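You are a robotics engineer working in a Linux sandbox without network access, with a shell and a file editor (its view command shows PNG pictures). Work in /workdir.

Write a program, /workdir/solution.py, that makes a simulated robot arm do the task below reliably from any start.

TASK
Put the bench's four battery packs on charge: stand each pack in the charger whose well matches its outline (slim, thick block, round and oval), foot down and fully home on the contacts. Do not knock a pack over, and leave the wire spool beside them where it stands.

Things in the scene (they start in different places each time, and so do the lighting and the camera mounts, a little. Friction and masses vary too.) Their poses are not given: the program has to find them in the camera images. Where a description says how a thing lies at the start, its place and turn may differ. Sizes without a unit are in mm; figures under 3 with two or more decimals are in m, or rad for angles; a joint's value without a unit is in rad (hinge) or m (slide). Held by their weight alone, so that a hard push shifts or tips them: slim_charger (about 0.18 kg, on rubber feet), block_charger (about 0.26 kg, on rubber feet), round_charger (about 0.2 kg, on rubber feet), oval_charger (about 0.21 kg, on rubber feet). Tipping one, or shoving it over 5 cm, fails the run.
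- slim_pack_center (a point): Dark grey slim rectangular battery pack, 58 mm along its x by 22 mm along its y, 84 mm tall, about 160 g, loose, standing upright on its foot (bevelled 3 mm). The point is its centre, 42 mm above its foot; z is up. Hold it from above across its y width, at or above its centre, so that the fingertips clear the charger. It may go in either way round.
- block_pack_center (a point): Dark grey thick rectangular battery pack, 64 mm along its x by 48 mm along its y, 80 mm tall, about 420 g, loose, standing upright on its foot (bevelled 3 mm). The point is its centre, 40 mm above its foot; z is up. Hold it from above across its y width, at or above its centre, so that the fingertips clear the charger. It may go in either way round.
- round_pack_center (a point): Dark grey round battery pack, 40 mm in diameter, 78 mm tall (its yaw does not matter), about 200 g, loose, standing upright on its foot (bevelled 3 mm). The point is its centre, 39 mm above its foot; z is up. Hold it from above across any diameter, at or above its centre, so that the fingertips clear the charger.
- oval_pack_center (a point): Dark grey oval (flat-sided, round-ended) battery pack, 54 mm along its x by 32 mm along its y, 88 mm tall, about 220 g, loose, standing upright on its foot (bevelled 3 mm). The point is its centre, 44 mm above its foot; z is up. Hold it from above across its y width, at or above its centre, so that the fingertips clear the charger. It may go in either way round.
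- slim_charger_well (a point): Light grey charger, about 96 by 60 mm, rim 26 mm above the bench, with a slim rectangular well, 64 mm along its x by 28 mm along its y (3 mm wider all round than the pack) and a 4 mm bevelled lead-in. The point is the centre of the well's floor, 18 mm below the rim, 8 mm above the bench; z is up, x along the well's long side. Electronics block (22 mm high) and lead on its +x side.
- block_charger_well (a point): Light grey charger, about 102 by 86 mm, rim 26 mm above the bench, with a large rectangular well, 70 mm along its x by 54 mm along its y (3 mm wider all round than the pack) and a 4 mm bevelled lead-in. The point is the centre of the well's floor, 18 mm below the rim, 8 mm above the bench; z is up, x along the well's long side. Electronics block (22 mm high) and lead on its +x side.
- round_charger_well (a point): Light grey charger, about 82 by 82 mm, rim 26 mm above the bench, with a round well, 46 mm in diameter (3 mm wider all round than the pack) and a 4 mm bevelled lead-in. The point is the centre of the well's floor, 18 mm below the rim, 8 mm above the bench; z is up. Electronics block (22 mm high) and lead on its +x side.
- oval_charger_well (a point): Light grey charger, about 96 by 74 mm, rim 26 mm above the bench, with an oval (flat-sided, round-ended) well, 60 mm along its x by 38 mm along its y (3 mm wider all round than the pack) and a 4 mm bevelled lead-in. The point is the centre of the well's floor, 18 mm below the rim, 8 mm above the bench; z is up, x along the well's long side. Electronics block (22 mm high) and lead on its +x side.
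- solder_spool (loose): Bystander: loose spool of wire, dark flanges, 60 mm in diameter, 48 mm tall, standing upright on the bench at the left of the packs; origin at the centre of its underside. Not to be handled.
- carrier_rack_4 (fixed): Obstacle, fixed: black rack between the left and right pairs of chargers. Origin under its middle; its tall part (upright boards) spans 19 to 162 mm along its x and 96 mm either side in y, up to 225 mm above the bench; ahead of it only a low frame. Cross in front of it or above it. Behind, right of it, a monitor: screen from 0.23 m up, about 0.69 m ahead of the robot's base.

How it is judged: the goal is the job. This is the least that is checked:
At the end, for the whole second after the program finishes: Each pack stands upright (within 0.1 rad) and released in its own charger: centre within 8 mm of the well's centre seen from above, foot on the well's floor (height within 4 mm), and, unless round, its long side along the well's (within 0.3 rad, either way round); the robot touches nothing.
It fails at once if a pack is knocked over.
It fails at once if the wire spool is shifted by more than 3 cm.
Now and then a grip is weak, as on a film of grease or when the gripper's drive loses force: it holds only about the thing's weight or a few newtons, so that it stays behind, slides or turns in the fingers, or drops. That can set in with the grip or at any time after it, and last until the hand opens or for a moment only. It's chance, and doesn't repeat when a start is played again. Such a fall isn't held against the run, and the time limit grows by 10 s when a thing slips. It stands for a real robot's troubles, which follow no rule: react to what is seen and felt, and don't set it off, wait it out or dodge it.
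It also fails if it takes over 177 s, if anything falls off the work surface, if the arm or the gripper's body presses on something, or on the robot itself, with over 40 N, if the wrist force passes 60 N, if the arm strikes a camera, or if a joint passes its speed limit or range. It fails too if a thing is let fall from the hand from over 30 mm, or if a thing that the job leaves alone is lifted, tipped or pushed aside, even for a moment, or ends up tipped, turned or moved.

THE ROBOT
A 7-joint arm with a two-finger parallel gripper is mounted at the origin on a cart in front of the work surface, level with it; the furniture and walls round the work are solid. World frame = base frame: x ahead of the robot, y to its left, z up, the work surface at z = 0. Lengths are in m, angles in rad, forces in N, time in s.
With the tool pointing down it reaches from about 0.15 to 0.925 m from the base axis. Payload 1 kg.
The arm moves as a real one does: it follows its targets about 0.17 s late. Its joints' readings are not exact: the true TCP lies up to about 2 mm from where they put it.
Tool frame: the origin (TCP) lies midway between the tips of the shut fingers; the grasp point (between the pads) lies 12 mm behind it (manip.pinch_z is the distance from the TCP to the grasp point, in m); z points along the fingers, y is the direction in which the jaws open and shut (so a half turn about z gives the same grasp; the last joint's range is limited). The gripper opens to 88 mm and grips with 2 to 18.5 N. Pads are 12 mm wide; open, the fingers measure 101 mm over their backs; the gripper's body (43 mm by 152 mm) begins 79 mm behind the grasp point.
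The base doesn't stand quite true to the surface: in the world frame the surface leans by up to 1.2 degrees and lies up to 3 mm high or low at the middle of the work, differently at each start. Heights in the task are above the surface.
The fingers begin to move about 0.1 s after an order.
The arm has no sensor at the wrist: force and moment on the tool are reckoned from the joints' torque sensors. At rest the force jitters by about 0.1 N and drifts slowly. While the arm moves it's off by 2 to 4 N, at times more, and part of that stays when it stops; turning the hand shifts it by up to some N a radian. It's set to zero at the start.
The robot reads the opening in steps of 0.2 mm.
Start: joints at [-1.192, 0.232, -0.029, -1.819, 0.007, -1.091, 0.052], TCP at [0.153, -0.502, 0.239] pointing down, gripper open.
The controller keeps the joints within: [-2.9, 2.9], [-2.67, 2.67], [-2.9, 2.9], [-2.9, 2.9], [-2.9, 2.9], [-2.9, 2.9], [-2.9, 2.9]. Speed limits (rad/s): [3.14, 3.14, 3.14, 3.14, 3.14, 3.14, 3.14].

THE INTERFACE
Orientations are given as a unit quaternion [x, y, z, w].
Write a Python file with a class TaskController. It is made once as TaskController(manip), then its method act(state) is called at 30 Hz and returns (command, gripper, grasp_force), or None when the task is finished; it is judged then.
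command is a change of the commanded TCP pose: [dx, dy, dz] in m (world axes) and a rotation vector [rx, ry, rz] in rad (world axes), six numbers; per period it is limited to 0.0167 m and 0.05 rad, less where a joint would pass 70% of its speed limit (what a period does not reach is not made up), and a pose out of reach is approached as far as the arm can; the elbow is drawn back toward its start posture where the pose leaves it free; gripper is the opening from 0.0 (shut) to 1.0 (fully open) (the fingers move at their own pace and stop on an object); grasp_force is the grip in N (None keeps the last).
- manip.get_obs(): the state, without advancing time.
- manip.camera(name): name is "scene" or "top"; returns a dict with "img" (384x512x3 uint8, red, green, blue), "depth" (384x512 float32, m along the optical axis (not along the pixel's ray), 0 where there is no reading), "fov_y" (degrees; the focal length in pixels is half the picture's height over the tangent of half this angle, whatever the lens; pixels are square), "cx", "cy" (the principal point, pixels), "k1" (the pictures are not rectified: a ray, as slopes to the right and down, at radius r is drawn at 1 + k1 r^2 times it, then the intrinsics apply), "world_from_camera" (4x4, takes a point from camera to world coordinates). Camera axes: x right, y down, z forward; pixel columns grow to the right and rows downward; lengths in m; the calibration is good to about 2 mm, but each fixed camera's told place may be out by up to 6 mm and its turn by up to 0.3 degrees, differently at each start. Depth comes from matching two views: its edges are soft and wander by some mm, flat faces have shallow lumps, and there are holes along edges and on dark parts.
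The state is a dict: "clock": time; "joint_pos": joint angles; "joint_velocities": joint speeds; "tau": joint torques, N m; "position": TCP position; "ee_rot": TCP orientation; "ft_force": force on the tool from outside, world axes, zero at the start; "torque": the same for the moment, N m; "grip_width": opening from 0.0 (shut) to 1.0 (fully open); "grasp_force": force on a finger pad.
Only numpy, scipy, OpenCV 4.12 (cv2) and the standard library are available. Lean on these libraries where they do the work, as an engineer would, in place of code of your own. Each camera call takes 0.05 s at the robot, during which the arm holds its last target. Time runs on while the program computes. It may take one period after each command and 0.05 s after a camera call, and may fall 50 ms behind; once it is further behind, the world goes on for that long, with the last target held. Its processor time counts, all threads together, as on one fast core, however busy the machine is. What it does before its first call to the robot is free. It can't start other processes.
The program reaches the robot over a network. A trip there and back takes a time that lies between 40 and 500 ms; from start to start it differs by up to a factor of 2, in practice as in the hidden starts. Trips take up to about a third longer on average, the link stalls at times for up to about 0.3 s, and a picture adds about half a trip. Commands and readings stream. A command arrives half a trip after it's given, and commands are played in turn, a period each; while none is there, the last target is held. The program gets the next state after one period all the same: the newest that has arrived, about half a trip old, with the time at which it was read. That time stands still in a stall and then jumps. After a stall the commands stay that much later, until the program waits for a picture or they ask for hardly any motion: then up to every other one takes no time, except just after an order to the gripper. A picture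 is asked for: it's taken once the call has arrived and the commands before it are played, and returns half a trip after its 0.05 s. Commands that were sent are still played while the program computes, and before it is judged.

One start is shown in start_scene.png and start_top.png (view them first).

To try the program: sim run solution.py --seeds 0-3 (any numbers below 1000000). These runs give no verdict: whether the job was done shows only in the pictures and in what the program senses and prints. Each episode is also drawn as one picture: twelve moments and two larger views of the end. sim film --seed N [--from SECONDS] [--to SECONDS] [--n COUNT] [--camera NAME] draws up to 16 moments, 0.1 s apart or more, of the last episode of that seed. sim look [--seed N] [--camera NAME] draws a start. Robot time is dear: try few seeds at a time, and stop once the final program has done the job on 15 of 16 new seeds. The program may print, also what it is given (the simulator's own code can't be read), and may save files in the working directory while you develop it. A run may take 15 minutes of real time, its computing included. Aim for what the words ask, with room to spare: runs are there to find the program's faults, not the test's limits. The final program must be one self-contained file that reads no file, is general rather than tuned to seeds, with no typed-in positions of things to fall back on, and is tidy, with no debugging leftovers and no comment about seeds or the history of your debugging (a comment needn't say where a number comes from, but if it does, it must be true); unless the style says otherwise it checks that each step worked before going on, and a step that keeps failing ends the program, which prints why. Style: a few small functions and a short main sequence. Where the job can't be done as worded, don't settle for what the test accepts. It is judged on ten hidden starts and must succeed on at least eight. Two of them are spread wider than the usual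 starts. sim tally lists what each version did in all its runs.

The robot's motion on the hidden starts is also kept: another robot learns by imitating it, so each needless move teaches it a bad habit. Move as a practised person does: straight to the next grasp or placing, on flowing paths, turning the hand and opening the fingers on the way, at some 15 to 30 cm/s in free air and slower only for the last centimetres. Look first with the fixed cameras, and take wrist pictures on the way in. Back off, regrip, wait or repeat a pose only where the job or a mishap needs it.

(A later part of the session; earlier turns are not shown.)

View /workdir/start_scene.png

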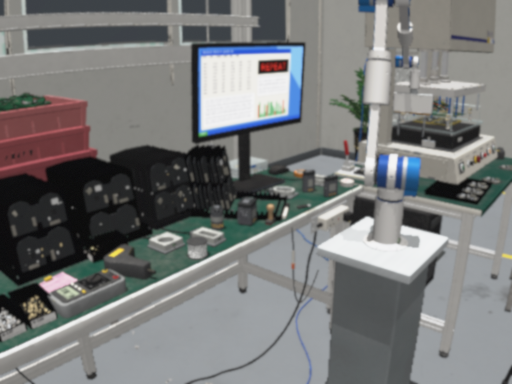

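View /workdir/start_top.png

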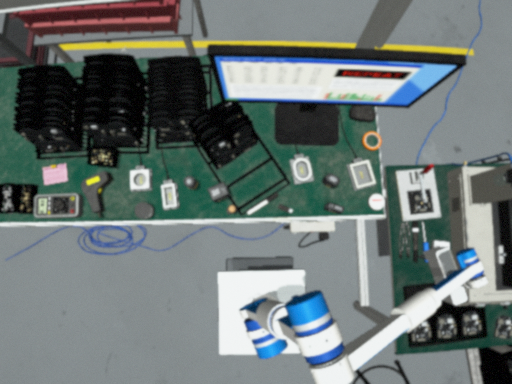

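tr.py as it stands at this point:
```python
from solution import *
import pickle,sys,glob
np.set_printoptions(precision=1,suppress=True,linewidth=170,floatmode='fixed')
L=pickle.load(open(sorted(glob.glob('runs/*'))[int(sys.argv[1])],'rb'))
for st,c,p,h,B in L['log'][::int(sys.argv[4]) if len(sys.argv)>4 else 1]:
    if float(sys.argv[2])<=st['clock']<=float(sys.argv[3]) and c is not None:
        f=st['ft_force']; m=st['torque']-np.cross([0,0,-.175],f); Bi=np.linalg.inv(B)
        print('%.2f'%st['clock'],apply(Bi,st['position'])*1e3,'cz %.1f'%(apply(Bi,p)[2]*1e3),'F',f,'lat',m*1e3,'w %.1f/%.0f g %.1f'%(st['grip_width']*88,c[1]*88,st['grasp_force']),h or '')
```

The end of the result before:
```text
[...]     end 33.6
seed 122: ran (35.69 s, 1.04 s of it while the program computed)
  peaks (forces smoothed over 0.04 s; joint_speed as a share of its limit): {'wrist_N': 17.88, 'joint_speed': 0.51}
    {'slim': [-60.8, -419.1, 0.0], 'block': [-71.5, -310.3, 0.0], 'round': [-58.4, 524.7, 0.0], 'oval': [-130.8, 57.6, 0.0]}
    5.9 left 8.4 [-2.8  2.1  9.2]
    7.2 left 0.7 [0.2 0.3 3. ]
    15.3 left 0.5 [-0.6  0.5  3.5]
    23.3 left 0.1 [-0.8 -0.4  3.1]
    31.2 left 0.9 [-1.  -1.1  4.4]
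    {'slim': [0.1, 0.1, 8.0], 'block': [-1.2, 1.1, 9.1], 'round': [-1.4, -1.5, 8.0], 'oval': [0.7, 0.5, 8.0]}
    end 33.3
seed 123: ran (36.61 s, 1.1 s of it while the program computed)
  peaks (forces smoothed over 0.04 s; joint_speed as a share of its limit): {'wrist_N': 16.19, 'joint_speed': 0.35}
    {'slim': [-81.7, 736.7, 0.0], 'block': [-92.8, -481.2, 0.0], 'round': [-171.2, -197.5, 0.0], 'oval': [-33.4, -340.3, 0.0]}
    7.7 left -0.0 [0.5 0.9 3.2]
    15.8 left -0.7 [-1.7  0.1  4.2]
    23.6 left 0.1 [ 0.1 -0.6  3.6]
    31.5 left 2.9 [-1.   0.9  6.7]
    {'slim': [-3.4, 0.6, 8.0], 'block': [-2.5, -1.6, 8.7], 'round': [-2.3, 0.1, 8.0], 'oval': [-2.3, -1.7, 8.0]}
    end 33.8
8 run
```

```bash
cd /workdir; ls runs | cat -n | tail -8; ix(){ echo $(( $(ls runs | grep -n $1 | tail -1 | cut -d: -f1) - 1 )); }; python3 tr.py $(ix 261032) 9.6 12.9 2 | cut -c1-110; echo; python3 tr.py $(ix 250837) 12.6 16.6 2| cut -c1-110; echo;  python3 tr.py $(ix 250837) 21 25.2 2| cut -c1-110; echo; python3 tr.py $(ix 229183) 15.6 18 2| cut -c1-110; sim tally | tail -3
```

```text
    12	r011_282609.pkl
    13	r012_231231.pkl
    14	r013_261032.pkl
    15	r014_250837.pkl
    16	r015_262589.pkl
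    17	r016_229183.pkl
    18	r017_249095.pkl
    19	r018_271136.pkl
9.64 [ 423.4 -326.8   44.5] cz 62.5 F [ 1.1  1.9 -2.7] lat [-208.5  129.4   -6.6] w 31.8/0 g 18.5 
9.71 [ 423.3 -326.9   49.3] cz 68.3 F [ 0.8  1.9 -2.3] lat [-213.0   82.0  -15.5] w 31.8/0 g 18.5 
9.78 [ 424.2 -327.5   54.1] cz 77.2 F [ 1.3  2.6 -2.3] lat [-311.5  134.7  -13.9] w 31.8/0 g 18.5 
9.84 [ 424.9 -328.0   57.7] cz 88.9 F [ 0.6  2.4 -1.9] lat [-304.6   68.9  -42.6] w 31.8/0 g 18.5 
9.92 [ 424.8 -328.0   61.2] cz 99.0 F [ 0.3  2.5 -2.4] lat [-289.0   35.4  -50.4] w 31.8/0 g 18.5 
9.98 [ 424.5 -327.8   65.9] cz 104.9 F [ 0.5  2.0 -2.6] lat [-239.8   55.2  -21.6] w 31.8/0 g 18.5 
10.05 [ 424.4 -327.8   73.2] cz 107.4 F [ 1.3  1.7 -2.7] lat [-207.7  156.6    2.1] w 31.8/0 g 18.5 
10.12 [ 424.8 -327.6   83.0] cz 107.1 F [ 0.7  1.1 -3.0] lat [-128.8   69.4  -13.4] w 31.8/0 g 18.5 
10.18 [ 425.7 -326.1   93.0] cz 104.3 F [ 0.8  1.0 -3.1] lat [-109.1   58.2  -12.0] w 31.8/0 g 18.5 
10.25 [ 426.4 -322.3  101.0] cz 98.8 F [ 0.4  1.4 -1.5] lat [-190.9   73.7  -13.3] w 31.8/0 g 18.5 
10.32 [ 427.2 -315.8  106.1] cz 90.8 F [ 1.2  1.7 -1.1] lat [-244.0  148.7   -8.6] w 31.8/0 g 18.5 
10.38 [ 426.5 -307.5  107.5] cz 84.4 F [ 0.6  2.3 -0.5] lat [-309.7  104.7  -25.8] w 31.8/0 g 18.5 
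10.44 [ 425.2 -296.9  106.2] cz 81.0 F [ 1.2  0.9 -0.8] lat [-141.6  174.4   25.7] w 31.8/0 g 18.5 
10.51 [ 424.6 -287.6  102.5] cz 79.0 F [ 1.9  1.9 -0.6] lat [-243.6  270.7   27.6] w 31.8/0 g 18.5 
10.57 [ 424.5 -281.6   98.1] cz 77.0 F [ 1.2  1.8 -0.8] lat [-235.2  169.4    4.3] w 31.8/0 g 18.5 
10.65 [ 424.3 -276.9   90.6] cz 75.0 F [ 1.0  2.0 -0.8] lat [-282.6  158.7  -10.8] w 31.8/0 g 18.5 
10.72 [ 424.0 -275.4   85.5] cz 73.0 F [ 1.9  2.0 -1.4] lat [-285.7  245.8   25.8] w 31.8/0 g 18.5 
10.78 [ 423.9 -275.0   81.9] cz 71.0 F [ 0.9  1.4 -1.3] lat [-205.0  136.0    4.7] w 31.8/0 g 18.5 
10.84 [ 424.0 -275.0   79.6] cz 69.0 F [ 0.8  1.9 -1.1] lat [-264.0  125.6  -29.2] w 31.8/0 g 18.5 
10.90 [ 424.1 -275.0   77.7] cz 67.0 F [ 0.3  2.5 -1.3] lat [-343.2   54.8  -41.4] w 31.8/0 g 18.5 
10.97 [ 424.2 -274.9   75.3] cz 65.0 F [ 0.3  2.5 -1.0] lat [-349.9   71.5  -48.1] w 31.8/0 g 18.5 
11.05 [ 424.2 -274.7   73.0] cz 63.0 F [ 0.5  2.9 -0.3] lat [-417.7  106.5  -53.1] w 31.8/0 g 18.5 
11.12 [ 424.3 -274.6   71.0] cz 61.0 F [ 0.6  2.7 -0.8] lat [-376.0  115.6  -39.8] w 31.8/0 g 18.5 
11.18 [ 424.3 -274.5   68.9] cz 59.0 F [ 1.0  3.0 -1.1] lat [-399.8  152.4  -32.3] w 31.8/0 g 18.5 
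11.24 [ 424.3 -274.5   67.1] cz 57.0 F [ 1.0  2.5 -1.1] lat [-348.5  140.4  -26.1] w 31.8/0 g 18.5 
11.30 [ 424.3 -274.4   65.4] cz 55.0 F [ 1.2  2.5 -1.2] lat [-329.2  163.1  -25.9] w 31.8/0 g 18.5 
11.38 [ 424.3 -274.3   63.1] cz 53.0 F [ 1.7  2.7 -1.3] lat [-359.4  224.7  -14.6] w 31.8/0 g 18.5 
11.45 [ 424.3 -274.3   60.8] cz 51.0 F [ 1.8  2.4 -1.6] lat [-310.2  231.1    2.8] w 31.8/0 g 18.5 
11.52 [ 424.4 -274.2   58.8] cz 49.1 F [ 1.9  2.5 -1.2] lat [-338.3  244.8   -8.8] w 31.8/0 g 18.5 
11.57 [ 424.4 -274.1   57.1] cz 47.5 F [ 2.1  2.4 -1.4] lat [-324.9  261.1   19.0] w 31.8/0 g 18.5 
11.64 [ 424.4 -274.1   55.1] cz 46.3 F [ 1.5  2.2 -1.7] lat [-279.6  190.1   -1.8] w 31.8/0 g 18.5 
11.72 [ 424.4 -274.2   52.8] cz 45.3 F [ 1.5  2.2 -2.0] lat [-274.3  186.9   -2.5] w 31.8/0 g 18.5 
11.78 [ 424.3 -274.2   51.1] cz 44.5 F [ 1.6  2.4 -2.1] lat [-285.7  192.6   -0.4] w 31.8/0 g 18.5 
11.84 [ 424.2 -274.3   49.4] cz 43.8 F [ 1.3  2.5 -1.9] lat [-309.3  172.6  -11.4] w 31.8/0 g 18.5 
11.91 [ 424.1 -274.4   47.9] cz 43.1 F [ 1.5  2.1 -2.2] lat [-250.5  173.7    1.7] w 31.8/0 g 18.5 
11.97 [ 424.1 -274.4   46.7] cz 42.5 F [ 1.3  1.9 -1.8] lat [-237.1  165.7   14.7] w 31.8/0 g 18.5 
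12.04 [ 424.1 -274.5   45.7] cz 41.8 F [ 1.4  1.6 -1.9] lat [-202.0  172.6    8.0] w 31.8/0 g 18.5 
12.11 [ 424.1 -274.5   44.9] cz 41.1 F [ 1.2  1.2 -1.9] lat [-149.6  146.0   13.1] w 31.8/0 g 18.5 
12.18 [ 424.1 -274.5   44.1] cz 40.5 F [ 1.0  0.9 -1.6] lat [-126.6  130.4    8.6] w 31.8/0 g 18.5 
12.25 [ 424.2 -274.5   43.4] cz 39.8 F [ 0.9  1.3 -1.7] lat [-189.1  122.6   17.2] w 31.8/0 g 18.5 
12.32 [ 424.2 -274.5   42.7] cz 39.1 F [ 0.8  1.2 -1.4] lat [-175.4  112.5   -3.7] w 31.8/0 g 18.5 
12.38 [ 424.4 -274.6   42.6] cz 41.6 F [0.6 2.3 6.0] lat [-79.8 244.2   0.5] w 31.8/35 g 18.5 
12.45 [ 424.4 -274.6   42.5] cz 41.6 F [-0.7  3.2 10.3] lat [  4.1 276.1   0.7] w 31.8/40 g 18.5 
12.51 [ 424.4 -274.6   42.5] cz 41.6 F [-1.8  4.0 13.8] lat [ 18.2 273.9   1.9] w 31.8/45 g 18.5 
12.57 [ 424.4 -274.6   42.5] cz 41.6 F [-2.1  4.1 14.4] lat [ 22.0 269.3  -0.5] w 31.8/50 g 18.5 
12.65 [ 425.0 -274.9   42.2] cz 44.0 F [1.0 1.8 0.9] lat [-259.2  142.2   -5.3] w 33.5/50 g 0.0 
12.71 [ 424.9 -274.9   42.1] cz 47.8 F [1.0 1.9 0.9] lat [-248.5  139.6   -5.4] w 37.4/50 g 0.0 
12.78 [ 424.7 -274.8   42.1] cz 55.3 F [1.0 1.7 0.6] lat [-219.4  137.7    6.2] w 42.9/50 g 0.0 
12.85 [ 424.4 -274.6   42.1] cz 65.9 F [1.1 1.9 0.6] lat [-242.5  143.7   -1.9] w 47.8/50 g 0.0 

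12.60 [393.0 455.9  43.0] cz 38.5 F [-2.2  1.0 -0.8] lat [ 28.5 111.1  -3.6] w 40.0/24 g 0.0 
12.67 [393.1 455.9  40.9] cz 38.5 F [-2.5  1.6 -0.8] lat [ 57.0 143.8  47.1] w 40.0/18 g 0.0 
12.72 [393.3 455.8  41.2] cz 40.8 F [-2.3  1.4 -0.9] lat [ 77.7 168.1  39.5] w 39.1/0 g 0.0 
13.15 [393.0 455.3  40.0] cz 43.3 F [-2.2  1.3 -0.4] lat [ 54.5 152.9  97.4] w 21.9/0 g 18.5 
13.21 [393.1 455.4  40.0] cz 47.9 F [-2.1  1.5 -0.7] lat [ 76.5 182.9 117.4] w 21.9/0 g 6.0 
13.28 [393.1 455.5  40.0] cz 51.7 F [-2.0  1.5 -0.8] lat [ 80.6 205.8 112.3] w 21.9/0 g 5.0 
13.35 [393.2 455.5  40.1] cz 53.2 F [-1.9  1.7 -1.5] lat [ 94.4 183.1 128.0] w 21.9/0 g 5.0 
13.42 [393.1 455.4  40.7] cz 55.6 F [-1.9  1.7 -1.6] lat [ 96.0 189.8 105.5] w 21.9/0 g 5.0 
13.47 [392.9 455.3  42.5] cz 59.2 F [-1.3  1.7 -2.6] lat [ 54.3 149.2  99.7] w 21.9/0 g 18.5 
13.54 [392.7 454.9  45.8] cz 66.4 F [-2.0  1.0 -2.7] lat [ 71.6 158.7  34.3] w 21.9/0 g 18.5 
13.62 [393.0 455.2  49.7] cz 76.6 F [-2.1  1.1 -2.9] lat [ 77.5 205.7  16.0] w 21.9/0 g 18.5 
13.68 [393.1 455.4  52.1] cz 88.9 F [-1.5  0.8 -3.1] lat [ 86.5 228.1  18.7] w 21.9/0 g 18.5 
13.74 [393.1 455.4  54.9] cz 98.8 F [-1.6  0.8 -2.8] lat [ 68.6 165.9  13.7] w 21.9/0 g 18.5 
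13.82 [392.9 455.1  59.5] cz 104.6 F [-1.8  0.7 -2.8] lat [ 19.6 116.3 -18.0] w 21.9/0 g 18.5 
13.88 [392.8 455.0  66.3] cz 107.0 F [-1.8  0.8 -3.4] lat [ 79.5 201.3  -6.9] w 21.9/0 g 18.5 
13.95 [393.1 455.0  75.8] cz 106.5 F [-2.4  2.0 -3.8] lat [134.2 270.3 133.8] w 21.9/0 g 18.5 
14.02 [394.1 455.0  86.7] cz 103.4 F [-2.3  1.9 -3.5] lat [152.5 333.0 109.7] w 21.9/0 g 18.5 
14.07 [395.5 454.5  95.3] cz 97.7 F [-2.3  1.2 -2.6] lat [ 59.4 187.3 -25.9] w 21.9/0 g 18.5 
14.15 [399.2 451.4 102.8] cz 89.7 F [-2.3  1.8 -2.8] lat [ 93.3 238.3  79.7] w 21.9/0 g 18.5 
14.20 [403.2 447.2 105.4] cz 83.4 F [-2.5  2.2 -1.9] lat [ 11.5 103.9 135.7] w 21.9/0 g 18.5 
14.28 [412.3 437.5 106.0] cz 80.0 F [-2.1  1.9 -2.3] lat [ 50.9  96.7 143.3] w 21.9/0 g 18.5 
14.32 [416.2 433.6 105.6] cz 78.0 F [-2.6  2.0 -1.3] lat [ 22.7  32.5 175.2] w 21.9/0 g 18.5 
14.42 [426.2 425.1  99.9] cz 76.0 F [-1.3  1.4 -1.8] lat [ 57.3 142.5 101.9] w 21.9/0 g 18.5 
14.47 [428.6 421.8  93.8] cz 74.0 F [-1.1  0.9 -1.6] lat [ 1.2 21.4 61.5] w 21.9/0 g 18.5 
14.55 [429.4 419.2  86.7] cz 72.0 F [-1.0  0.4 -2.0] lat [ 2.4  8.9 10.1] w 21.9/0 g 18.5 
14.62 [429.7 418.5  82.5] cz 70.0 F [-1.4  0.8 -1.8] lat [ 0.1  8.1 30.4] w 21.9/0 g 18.5 
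14.68 [430.4 418.0  79.9] cz 68.0 F [-1.5  1.3 -2.1] lat [11.8 70.8 79.5] w 21.9/0 g 18.5 
14.73 [430.7 418.0  78.3] cz 66.0 F [-1.5  1.0 -2.1] lat [34.9 87.4 51.4] w 21.9/0 g 18.5 
14.80 [430.7 418.1  76.3] cz 64.0 F [-1.5  1.6 -2.3] lat [ 50.3 104.1 127.4] w 21.9/0 g 18.5 
14.88 [430.6 418.3  73.8] cz 62.0 F [-1.6  1.4 -2.1] lat [ 34.1  78.6 102.4] w 21.9/0 g 18.5 
14.94 [430.4 418.4  72.0] cz 60.0 F [-1.6  1.0 -2.1] lat [22.3 85.5 27.4] w 21.9/0 g 18.5 
15.01 [430.3 418.5  70.0] cz 58.0 F [-1.3  0.9 -2.4] lat [ 26.8 117.0  27.7] w 21.9/0 g 18.5 
15.08 [430.2 418.5  67.7] cz 56.0 F [-1.9  0.6 -2.2] lat [ 11.2  87.6 -37.8] w 21.9/0 g 18.5 
15.14 [430.1 418.6  65.9] cz 54.0 F [-1.7  0.8 -2.3] lat [32.0 89.9  8.6] w 21.9/0 g 18.5 
15.22 [430.1 418.6  63.6] cz 52.0 F [-2.0  0.9 -2.1] lat [ 15.0  78.9 -18.5] w 21.9/0 g 18.5 
15.27 [430.1 418.6  62.1] cz 50.0 F [-2.4  1.0 -2.3] lat [ 34.6 113.3 -29.4] w 21.9/0 g 18.5 
15.35 [430.1 418.6  59.6] cz 48.1 F [-1.8  1.1 -2.8] lat [ 67.1 171.8  42.3] w 21.9/0 g 18.5 
15.42 [430.1 418.6  57.6] cz 46.6 F [-2.4  0.8 -2.5] lat [ 46.6 157.7 -59.7] w 21.9/0 g 18.5 
15.48 [430.1 418.5  55.6] cz 45.3 F [-2.3  0.8 -1.6] lat [-24.6  16.3 -46.9] w 21.9/0 g 18.5 
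15.55 [430.1 418.5  53.6] cz 44.3 F [-2.3  1.1 -2.2] lat [16.5 96.4 -5.2] w 21.9/0 g 18.5 
15.60 [430.1 418.5  52.1] cz 43.5 F [-2.1  1.2 -2.0] lat [15.5 62.7 35.1] w 21.9/0 g 18.5 
15.68 [430.1 418.5  49.9] cz 42.8 F [-1.3  1.3 -1.6] lat [ -9.1 -18.8  93.7] w 21.9/0 g 18.5 
15.75 [430.0 418.5  48.0] cz 42.1 F [-1.0  1.2 -1.7] lat [ -6.2 -12.6 112.7] w 21.9/0 g 18.5 
15.81 [430.0 418.5  46.7] cz 41.5 F [-0.8  0.9 -2.1] lat [23.2 76.8 80.5] w 21.9/0 g 18.5 
15.88 [430.1 418.5  45.5] cz 40.8 F [-1.0  1.3 -2.1] lat [ 28.2  61.2 129.6] w 21.9/0 g 18.5 
15.95 [430.1 418.5  44.5] cz 40.1 F [-1.0  0.8 -2.0] lat [ 7.7 38.9 57.9] w 21.9/0 g 18.5 
16.02 [430.1 418.5  43.7] cz 39.5 F [-0.9  0.7 -1.9] lat [ 5.8 42.7 27.4] w 21.9/0 g 18.5 
16.08 [430.1 418.5  43.0] cz 38.8 F [-1.3  1.0 -1.7] lat [-24.6  -0.6  51.8] w 21.9/0 g 18.5 
16.15 [430.1 418.5  42.3] cz 38.1 F [-1.1  1.2 -1.8] lat [ 6.8 37.5 91.3] w 21.9/0 g 18.5 
16.21 [430.2 418.6  42.1] cz 41.1 F [-1.9  0.8  4.3] lat [ 8.3 81.8 81.9] w 21.9/25 g 18.5 
16.28 [430.2 418.6  42.1] cz 41.1 F [-2.7  0.2  6.9] lat [-0.2 70.8 78.2] w 21.9/31 g 18.5 
16.35 [430.5 418.7  42.1] cz 41.1 F [-3.2 -0.3  9.1] lat [ 21.2 141.1  52.1] w 21.9/37 g 18.5 
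16.41 [430.8 418.9  42.0] cz 42.3 F [-3.6 -0.6 11.0] lat [ -8.3 118.0  25.4] w 21.9/40 g 18.5 
16.48 [430.9 419.0  42.1] cz 44.8 F [-2.8  0.0  7.9] lat [-30.9 134.7  46.2] w 21.9/40 g 18.5 
16.55 [430.7 419.0  41.7] cz 50.6 F [-1.4  0.8 -0.3] lat [18.6 93.6 11.0] w 24.5/40 g 0.0 

21.02 [432.6 419.6  81.5] cz 38.5 F [-1.5  1.4  1.2] lat [ -67.1 -126.6   88.4] w 40.0/40 g 0.0 
21.09 [432.9 419.6  68.9] cz 38.5 F [-1.9  1.3  0.1] lat [-24.5   9.0  44.4] w 40.0/40 g 0.0 
21.17 [432.7 419.3  56.6] cz 38.5 F [-1.1  1.8 -0.9] lat [ 54.4 116.4 181.6] w 40.0/37 g 0.0 
21.23 [432.4 419.1  49.3] cz 38.5 F [-0.8  0.6 -0.1] lat [-21.5  -2.2  29.8] w 40.0/32 g 0.0 
21.29 [432.2 419.1  44.0] cz 38.5 F [-0.9  0.3 -0.4] lat [8.7 1.5 4.2] w 40.0/26 g 0.0 
21.34 [432.3 419.2  41.6] cz 38.5 F [-1.2  0.6 -1.2] lat [ 54.8 166.7  -4.6] w 40.0/21 g 0.0 
21.41 [432.4 419.4  40.2] cz 38.5 F [-1.5  0.3 -1.0] lat [ 60.3 150.9 -55.6] w 40.0/0 g 0.0 
21.77 [432.6 419.9  39.6] cz 41.1 F [-1.8  0.1 -0.1] lat [  59.1  189.1 -103.0] w 21.9/0 g 18.4 
21.84 [432.6 419.9  39.6] cz 44.8 F [-1.9  0.1  0.3] lat [  57.3  195.6 -106.9] w 21.9/0 g 18.4 
21.90 [432.6 419.9  39.5] cz 50.8 F [-1.9  0.2 -0.5] lat [  97.0  240.0 -100.2] w 21.9/0 g 8.1 
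21.98 [432.6 419.9  39.3] cz 55.4 F [-1.8  0.2 -0.7] lat [ 84.8 206.9 -91.4] w 21.9/0 g 6.9 
22.05 [432.5 419.7  39.3] cz 57.1 F [-1.5  0.6 -1.3] lat [ 62.9 229.1 -93.9] w 21.9/0 g 6.9 
22.12 [431.6 418.8  40.3] cz 59.6 F [-1.6  0.6 -1.9] lat [ 80.8 208.3 -60.7] w 21.9/0 g 6.9 
22.18 [430.8 417.8  43.4] cz 63.4 F [-2.0  0.5 -3.2] lat [ 94.1 215.8 -27.5] w 21.9/0 g 18.5 
22.25 [430.7 417.6  48.0] cz 70.9 F [-1.9  0.8 -2.7] lat [ 62.9 138.6  24.6] w 21.9/0 g 18.5 
22.32 [431.4 418.4  52.7] cz 81.5 F [-3.5  0.9 -2.4] lat [  57.7  167.3 -111.2] w 21.9/0 g 18.5 
22.38 [431.9 418.9  56.2] cz 93.4 F [-3.5  1.0 -2.7] lat [  61.2  217.9 -102.4] w 21.9/0 g 18.5 
22.45 [431.9 419.0  59.4] cz 101.8 F [-3.2  1.5 -3.2] lat [ 89.0 222.4  14.7] w 21.9/0 g 18.5 
22.51 [431.8 418.8  63.4] cz 106.1 F [-2.3  1.5 -3.4] lat [105.1 236.5  68.6] w 21.9/0 g 18.5 
22.57 [431.8 418.8  69.2] cz 107.4 F [-1.8  1.3 -3.7] lat [116.3 281.2  54.8] w 21.9/0 g 18.5 
22.65 [431.7 419.4  80.6] cz 106.3 F [-2.2  1.5 -2.2] lat [44.2 83.4 89.0] w 21.9/0 g 18.5 
22.72 [430.9 421.1  90.9] cz 103.3 F [-1.3  1.7 -2.7] lat [116.0 216.2 178.8] w 21.9/0 g 18.5 
22.78 [428.5 423.9  99.3] cz 97.7 F [-0.5  1.0 -2.4] lat [104.9 210.8 141.1] w 21.9/0 g 18.5 
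22.84 [424.3 427.4 104.1] cz 89.5 F [-1.3  0.8 -2.6] lat [ 95.2 239.4  40.0] w 21.9/0 g 18.5 
22.92 [416.7 434.2 107.0] cz 83.1 F [-1.1  1.3 -1.6] lat [19.4 92.5 89.0] w 21.9/0 g 18.5 
22.98 [408.1 441.1 106.7] cz 79.6 F [-1.9  0.8 -1.9] lat [ 25.1  85.0 -10.6] w 21.9/0 g 18.5 
23.04 [400.4 447.0 104.9] cz 77.6 F [-1.3  1.6 -1.9] lat [ 13.2  68.9 128.5] w 21.9/0 g 18.5 
23.11 [393.3 452.6 100.3] cz 75.6 F [-1.1  1.7 -2.9] lat [ 57.2 206.6 140.8] w 21.9/0 g 18.5 
23.18 [388.7 455.6  93.5] cz 73.6 F [-1.5  1.6 -2.8] lat [ 28.6 134.8 101.3] w 21.9/0 g 18.5 
23.23 [386.6 456.4  88.4] cz 71.6 F [-1.0  1.9 -2.3] lat [  8.3  21.3 197.5] w 21.9/0 g 18.5 
23.32 [385.2 456.8  81.7] cz 69.6 F [-1.9  1.5 -2.1] lat [12.7 37.4 84.6] w 21.9/0 g 18.5 
23.37 [385.1 457.0  79.4] cz 67.6 F [-2.1  1.2 -1.9] lat [-9.7 29.6 35.2] w 21.9/0 g 18.5 
23.44 [385.2 457.3  76.8] cz 65.6 F [-1.7  1.0 -2.1] lat [20.8 69.7 25.8] w 21.9/0 g 18.5 
23.50 [385.3 457.5  75.1] cz 63.6 F [-1.3  1.4 -2.1] lat [ 24.0  54.9 124.1] w 21.9/0 g 18.5 
23.58 [385.3 457.6  72.6] cz 61.6 F [-1.3  1.8 -2.3] lat [ 50.4 106.9 181.2] w 21.9/0 g 18.5 
23.65 [385.2 457.6  70.6] cz 59.6 F [-1.3  1.7 -2.1] lat [ 42.4  73.6 180.6] w 21.9/0 g 18.5 
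23.72 [385.1 457.7  68.5] cz 57.6 F [-1.4  1.6 -1.9] lat [ 32.1  58.8 162.2] w 21.9/0 g 18.5 
23.78 [384.9 457.8  66.5] cz 55.6 F [-1.2  2.0 -2.0] lat [ 30.5  40.3 211.0] w 21.9/0 g 18.5 
23.85 [384.8 457.9  64.4] cz 53.6 F [-1.8  1.7 -2.0] lat [ 10.9  61.7 120.0] w 21.9/0 g 18.5 
23.89 [384.7 458.0  63.2] cz 51.6 F [-2.1  1.9 -2.0] lat [ 20.7  69.4 138.6] w 21.9/0 g 18.5 
23.98 [384.6 458.1  60.4] cz 49.6 F [-2.6  2.2 -1.9] lat [ 17.6  41.0 151.4] w 21.9/0 g 18.5 
24.04 [384.7 457.9  58.6] cz 47.7 F [-2.6  2.0 -1.8] lat [ 25.8  46.4 133.1] w 21.9/0 g 18.5 
24.12 [384.9 457.7  56.4] cz 46.2 F [-2.0  1.7 -2.0] lat [ 39.8  60.1 114.2] w 21.9/0 g 18.5 
24.18 [385.0 457.6  54.4] cz 44.9 F [-2.6  1.9 -2.0] lat [ 22.7  84.4 100.1] w 21.9/0 g 18.5 
24.25 [385.0 457.6  52.4] cz 43.9 F [-2.9  2.2 -2.3] lat [ 69.2 132.0 133.7] w 21.9/0 g 18.5 
24.32 [385.0 457.6  50.4] cz 43.1 F [-2.8  1.8 -2.3] lat [ 42.1 125.9  82.4] w 21.9/0 g 18.5 
24.37 [385.0 457.5  49.0] cz 42.4 F [-2.8  1.9 -2.2] lat [ 44.8 114.2  96.3] w 21.9/0 g 18.5 
24.45 [385.0 457.5  47.0] cz 41.7 F [-2.7  1.4 -2.4] lat [ 37.2 125.3  26.4] w 21.9/0 g 18.5 
24.52 [385.0 457.5  45.7] cz 41.1 F [-2.3  1.6 -2.4] lat [ 42.6 128.2  79.0] w 21.9/0 g 18.5 
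24.58 [385.1 457.5  44.6] cz 40.4 F [-2.5  1.2 -2.6] lat [ 61.1 178.3   3.1] w 21.9/0 g 18.5 
24.64 [385.1 457.5  43.9] cz 39.7 F [-2.3  0.9 -2.6] lat [ 55.9 152.3 -14.4] w 21.9/0 g 18.5 
24.71 [385.1 457.5  43.1] cz 39.1 F [-2.1  1.0 -2.8] lat [ 73.5 169.6  23.1] w 21.9/0 g 18.5 
24.78 [385.1 457.5  42.3] cz 38.4 F [-2.3  1.2 -2.5] lat [ 49.2 152.2  21.6] w 21.9/0 g 18.5 
24.84 [385.1 457.5  41.7] cz 37.7 F [-2.1  1.2 -2.2] lat [28.4 94.4 33.6] w 21.9/0 g 18.5 
24.92 [385.2 457.6  41.4] cz 40.4 F [-3.1  0.8  3.2] lat [ -2.0 175.6  17.4] w 21.9/0 g 18.5 
24.98 [385.4 457.7  41.4] cz 40.4 F [-3.5  0.3  5.5] lat [-19.6 182.7  25.4] w 21.9/28 g 18.5 
25.05 [385.6 457.9  41.4] cz 40.4 F [-4.2 -0.3  9.1] lat [-24.2 198.1   3.4] w 21.9/34 g 18.5 
25.11 [385.8 458.0  41.3] cz 40.4 F [-4.7 -0.4 11.5] lat [-55.0 155.5   0.9] w 21.9/40 g 18.5 
25.18 [385.9 458.1  41.4] cz 42.9 F [-4.4 -0.3 10.3] lat [-41.9 182.0  20.6] w 21.9/40 g 18.5 

15.60 [393.2 234.0 114.6] cz 55.5 F [-2.0  4.0 -0.7] lat [-1341.1  -582.4   488.4] w 82.0/82 g 0.0 
15.66 [389.0 246.6 113.4] cz 46.3 F [-2.2  4.3  0.5] lat [-1402.2  -748.4   517.1] w 82.0/82 g 0.0 
15.73 [384.8 259.6 110.3] cz 40.2 F [-2.5  5.0  0.7] lat [-1670.4  -888.6   623.0] w 82.0/82 g 0.0 
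15.80 [381.8 268.4 104.9] cz 37.7 F [-2.9  5.2  0.6] lat [-1725.0  -965.2   648.4] w 82.0/82 g 0.0 
15.87 [381.4 274.3  96.6] cz 36.5 F [-2.3  5.3  1.2] lat [-1735.1  -885.9   653.6] w 82.0/82 g 0.0 
15.93 [381.0 276.5  86.4] cz 36.5 F [-2.4  5.8  1.0] lat [-1937.0  -940.4   718.0] w 82.0/82 g 0.0 
16.00 [380.2 277.1  71.8] cz 36.5 F [-3.2  5.1  0.3] lat [-1754.2 -1123.4   681.9] w 82.0/76 g 0.0 
16.07 [379.6 277.0  60.0] cz 36.5 F [-2.1  4.6  0.0] lat [-1580.9  -747.2   604.7] w 82.0/71 g 0.0 
16.12 [379.2 276.9  51.7] cz 36.5 F [-1.8  4.9  0.3] lat [-1682.4  -675.5   623.2] w 82.0/66 g 0.0 
16.20 [379.2 276.8  44.5] cz 36.5 F [-1.8  4.6  0.7] lat [-1559.8  -717.1   586.3] w 82.0/60 g 0.0 
16.27 [379.1 277.4  40.2] cz 37.1 F [-2.1  4.7  0.9] lat [-1596.7  -836.4   604.2] w 82.0/0 g 0.0 
16.74 [379.6 276.7  36.9] cz 39.6 F [-3.0  3.7  2.7] lat [-1491.2  -880.1   576.5] w 63.8/0 g 18.5 
16.82 [379.6 276.8  36.9] cz 45.5 F [-2.4  4.2  1.6] lat [-1543.1  -790.9   588.2] w 63.8/0 g 16.3 
16.88 [379.7 276.9  36.8] cz 54.5 F [-2.5  4.2  1.6] lat [-1539.0  -840.6   600.5] w 63.8/0 g 12.2 
16.93 [379.7 277.0  36.7] cz 66.6 F [-2.5  4.1  1.5] lat [-1544.7  -861.6   579.1] w 63.8/0 g 12.1 
17.02 [379.6 276.9  36.9] cz 80.9 F [-1.6  4.7 -0.6] lat [-1583.2  -882.2   602.6] w 63.8/0 g 12.0 
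17.08 [379.2 276.6  38.4] cz 93.0 F [-1.4  4.2 -1.1] lat [-1487.5  -723.8   570.7] w 63.8/0 g 12.0 
17.14 [379.1 276.3  42.0] cz 101.5 F [-0.9  3.9 -2.0] lat [-1435.8  -419.9   525.2] w 63.8/0 g 12.0 
17.22 [379.1 276.3  49.6] cz 105.9 F [-1.7  4.0 -1.6] lat [-1432.9  -714.2   547.3] w 63.8/0 g 12.0 
17.28 [379.1 276.4  59.6] cz 107.1 F [-1.9  4.5 -1.9] lat [-1600.5  -580.2   599.2] w 63.8/0 g 12.0 
17.33 [379.1 276.6  68.5] cz 106.3 F [-3.5  3.8 -1.6] lat [-1314.3  -926.8   537.0] w 63.8/0 g 12.0 
17.42 [380.2 277.0  83.8] cz 104.7 F [-1.7  3.5 -0.8] lat [-1301.0  -494.2   488.9] w 54.9/0 g 0.0 
17.48 [382.6 277.7  93.3] cz 103.5 F [-2.2  4.3 -0.3] lat [-1503.8  -647.6   565.0] w 33.2/0 g 0.0 
17.54 [387.1 277.8 101.1] cz 102.8 F [-3.4  5.0 -0.2] lat [-1744.2 -1003.9   676.0] w 10.4/0 g 0.0 
17.62 [395.5 277.1 106.2] cz 102.7 F [-2.9  4.5  0.1] lat [-1555.8  -901.7   592.9] w 2.1/67 g 0.0 
17.68 [404.8 276.2 108.0] cz 102.7 F [-3.6  4.7  1.4] lat [-1582.5 -1295.4   659.0] w 0.7/72 g 0.0 
17.75 [419.5 274.3 108.0] cz 102.7 F [-3.4  5.1 -0.1] lat [-1757.6 -1137.4   712.1] w 0.5/77 g 0.0 
17.82 [432.1 272.5 107.1] cz 102.7 F [-3.9  5.6  1.2] lat [-1893.2 -1562.3   821.3] w 0.5/82 g 0.0 
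17.88 [440.9 271.4 106.0] cz 103.7 F [-3.7  4.7 -0.3] lat [-1660.2 -1385.0   734.1] w 0.5/82 g 0.0 
17.95 [445.6 270.7 105.4] cz 105.5 F [-3.8  4.7 -0.4] lat [-1639.4 -1334.1   719.0] w 3.5/82 g 0.0 
version 7, dev.py: 4 runs, on seeds 5,7,113,119; peak wrist force 22 N, highest fall 0 mm, largest shift of a thing to be left alone 0 mm
version 8, dev.py: 8 runs, on seeds 100-103,107,110,122-123; peak wrist force 26 N, highest fall 0 mm, largest shift of a thing to be left alone 0 mm
The program as it stands hasn't run.
```

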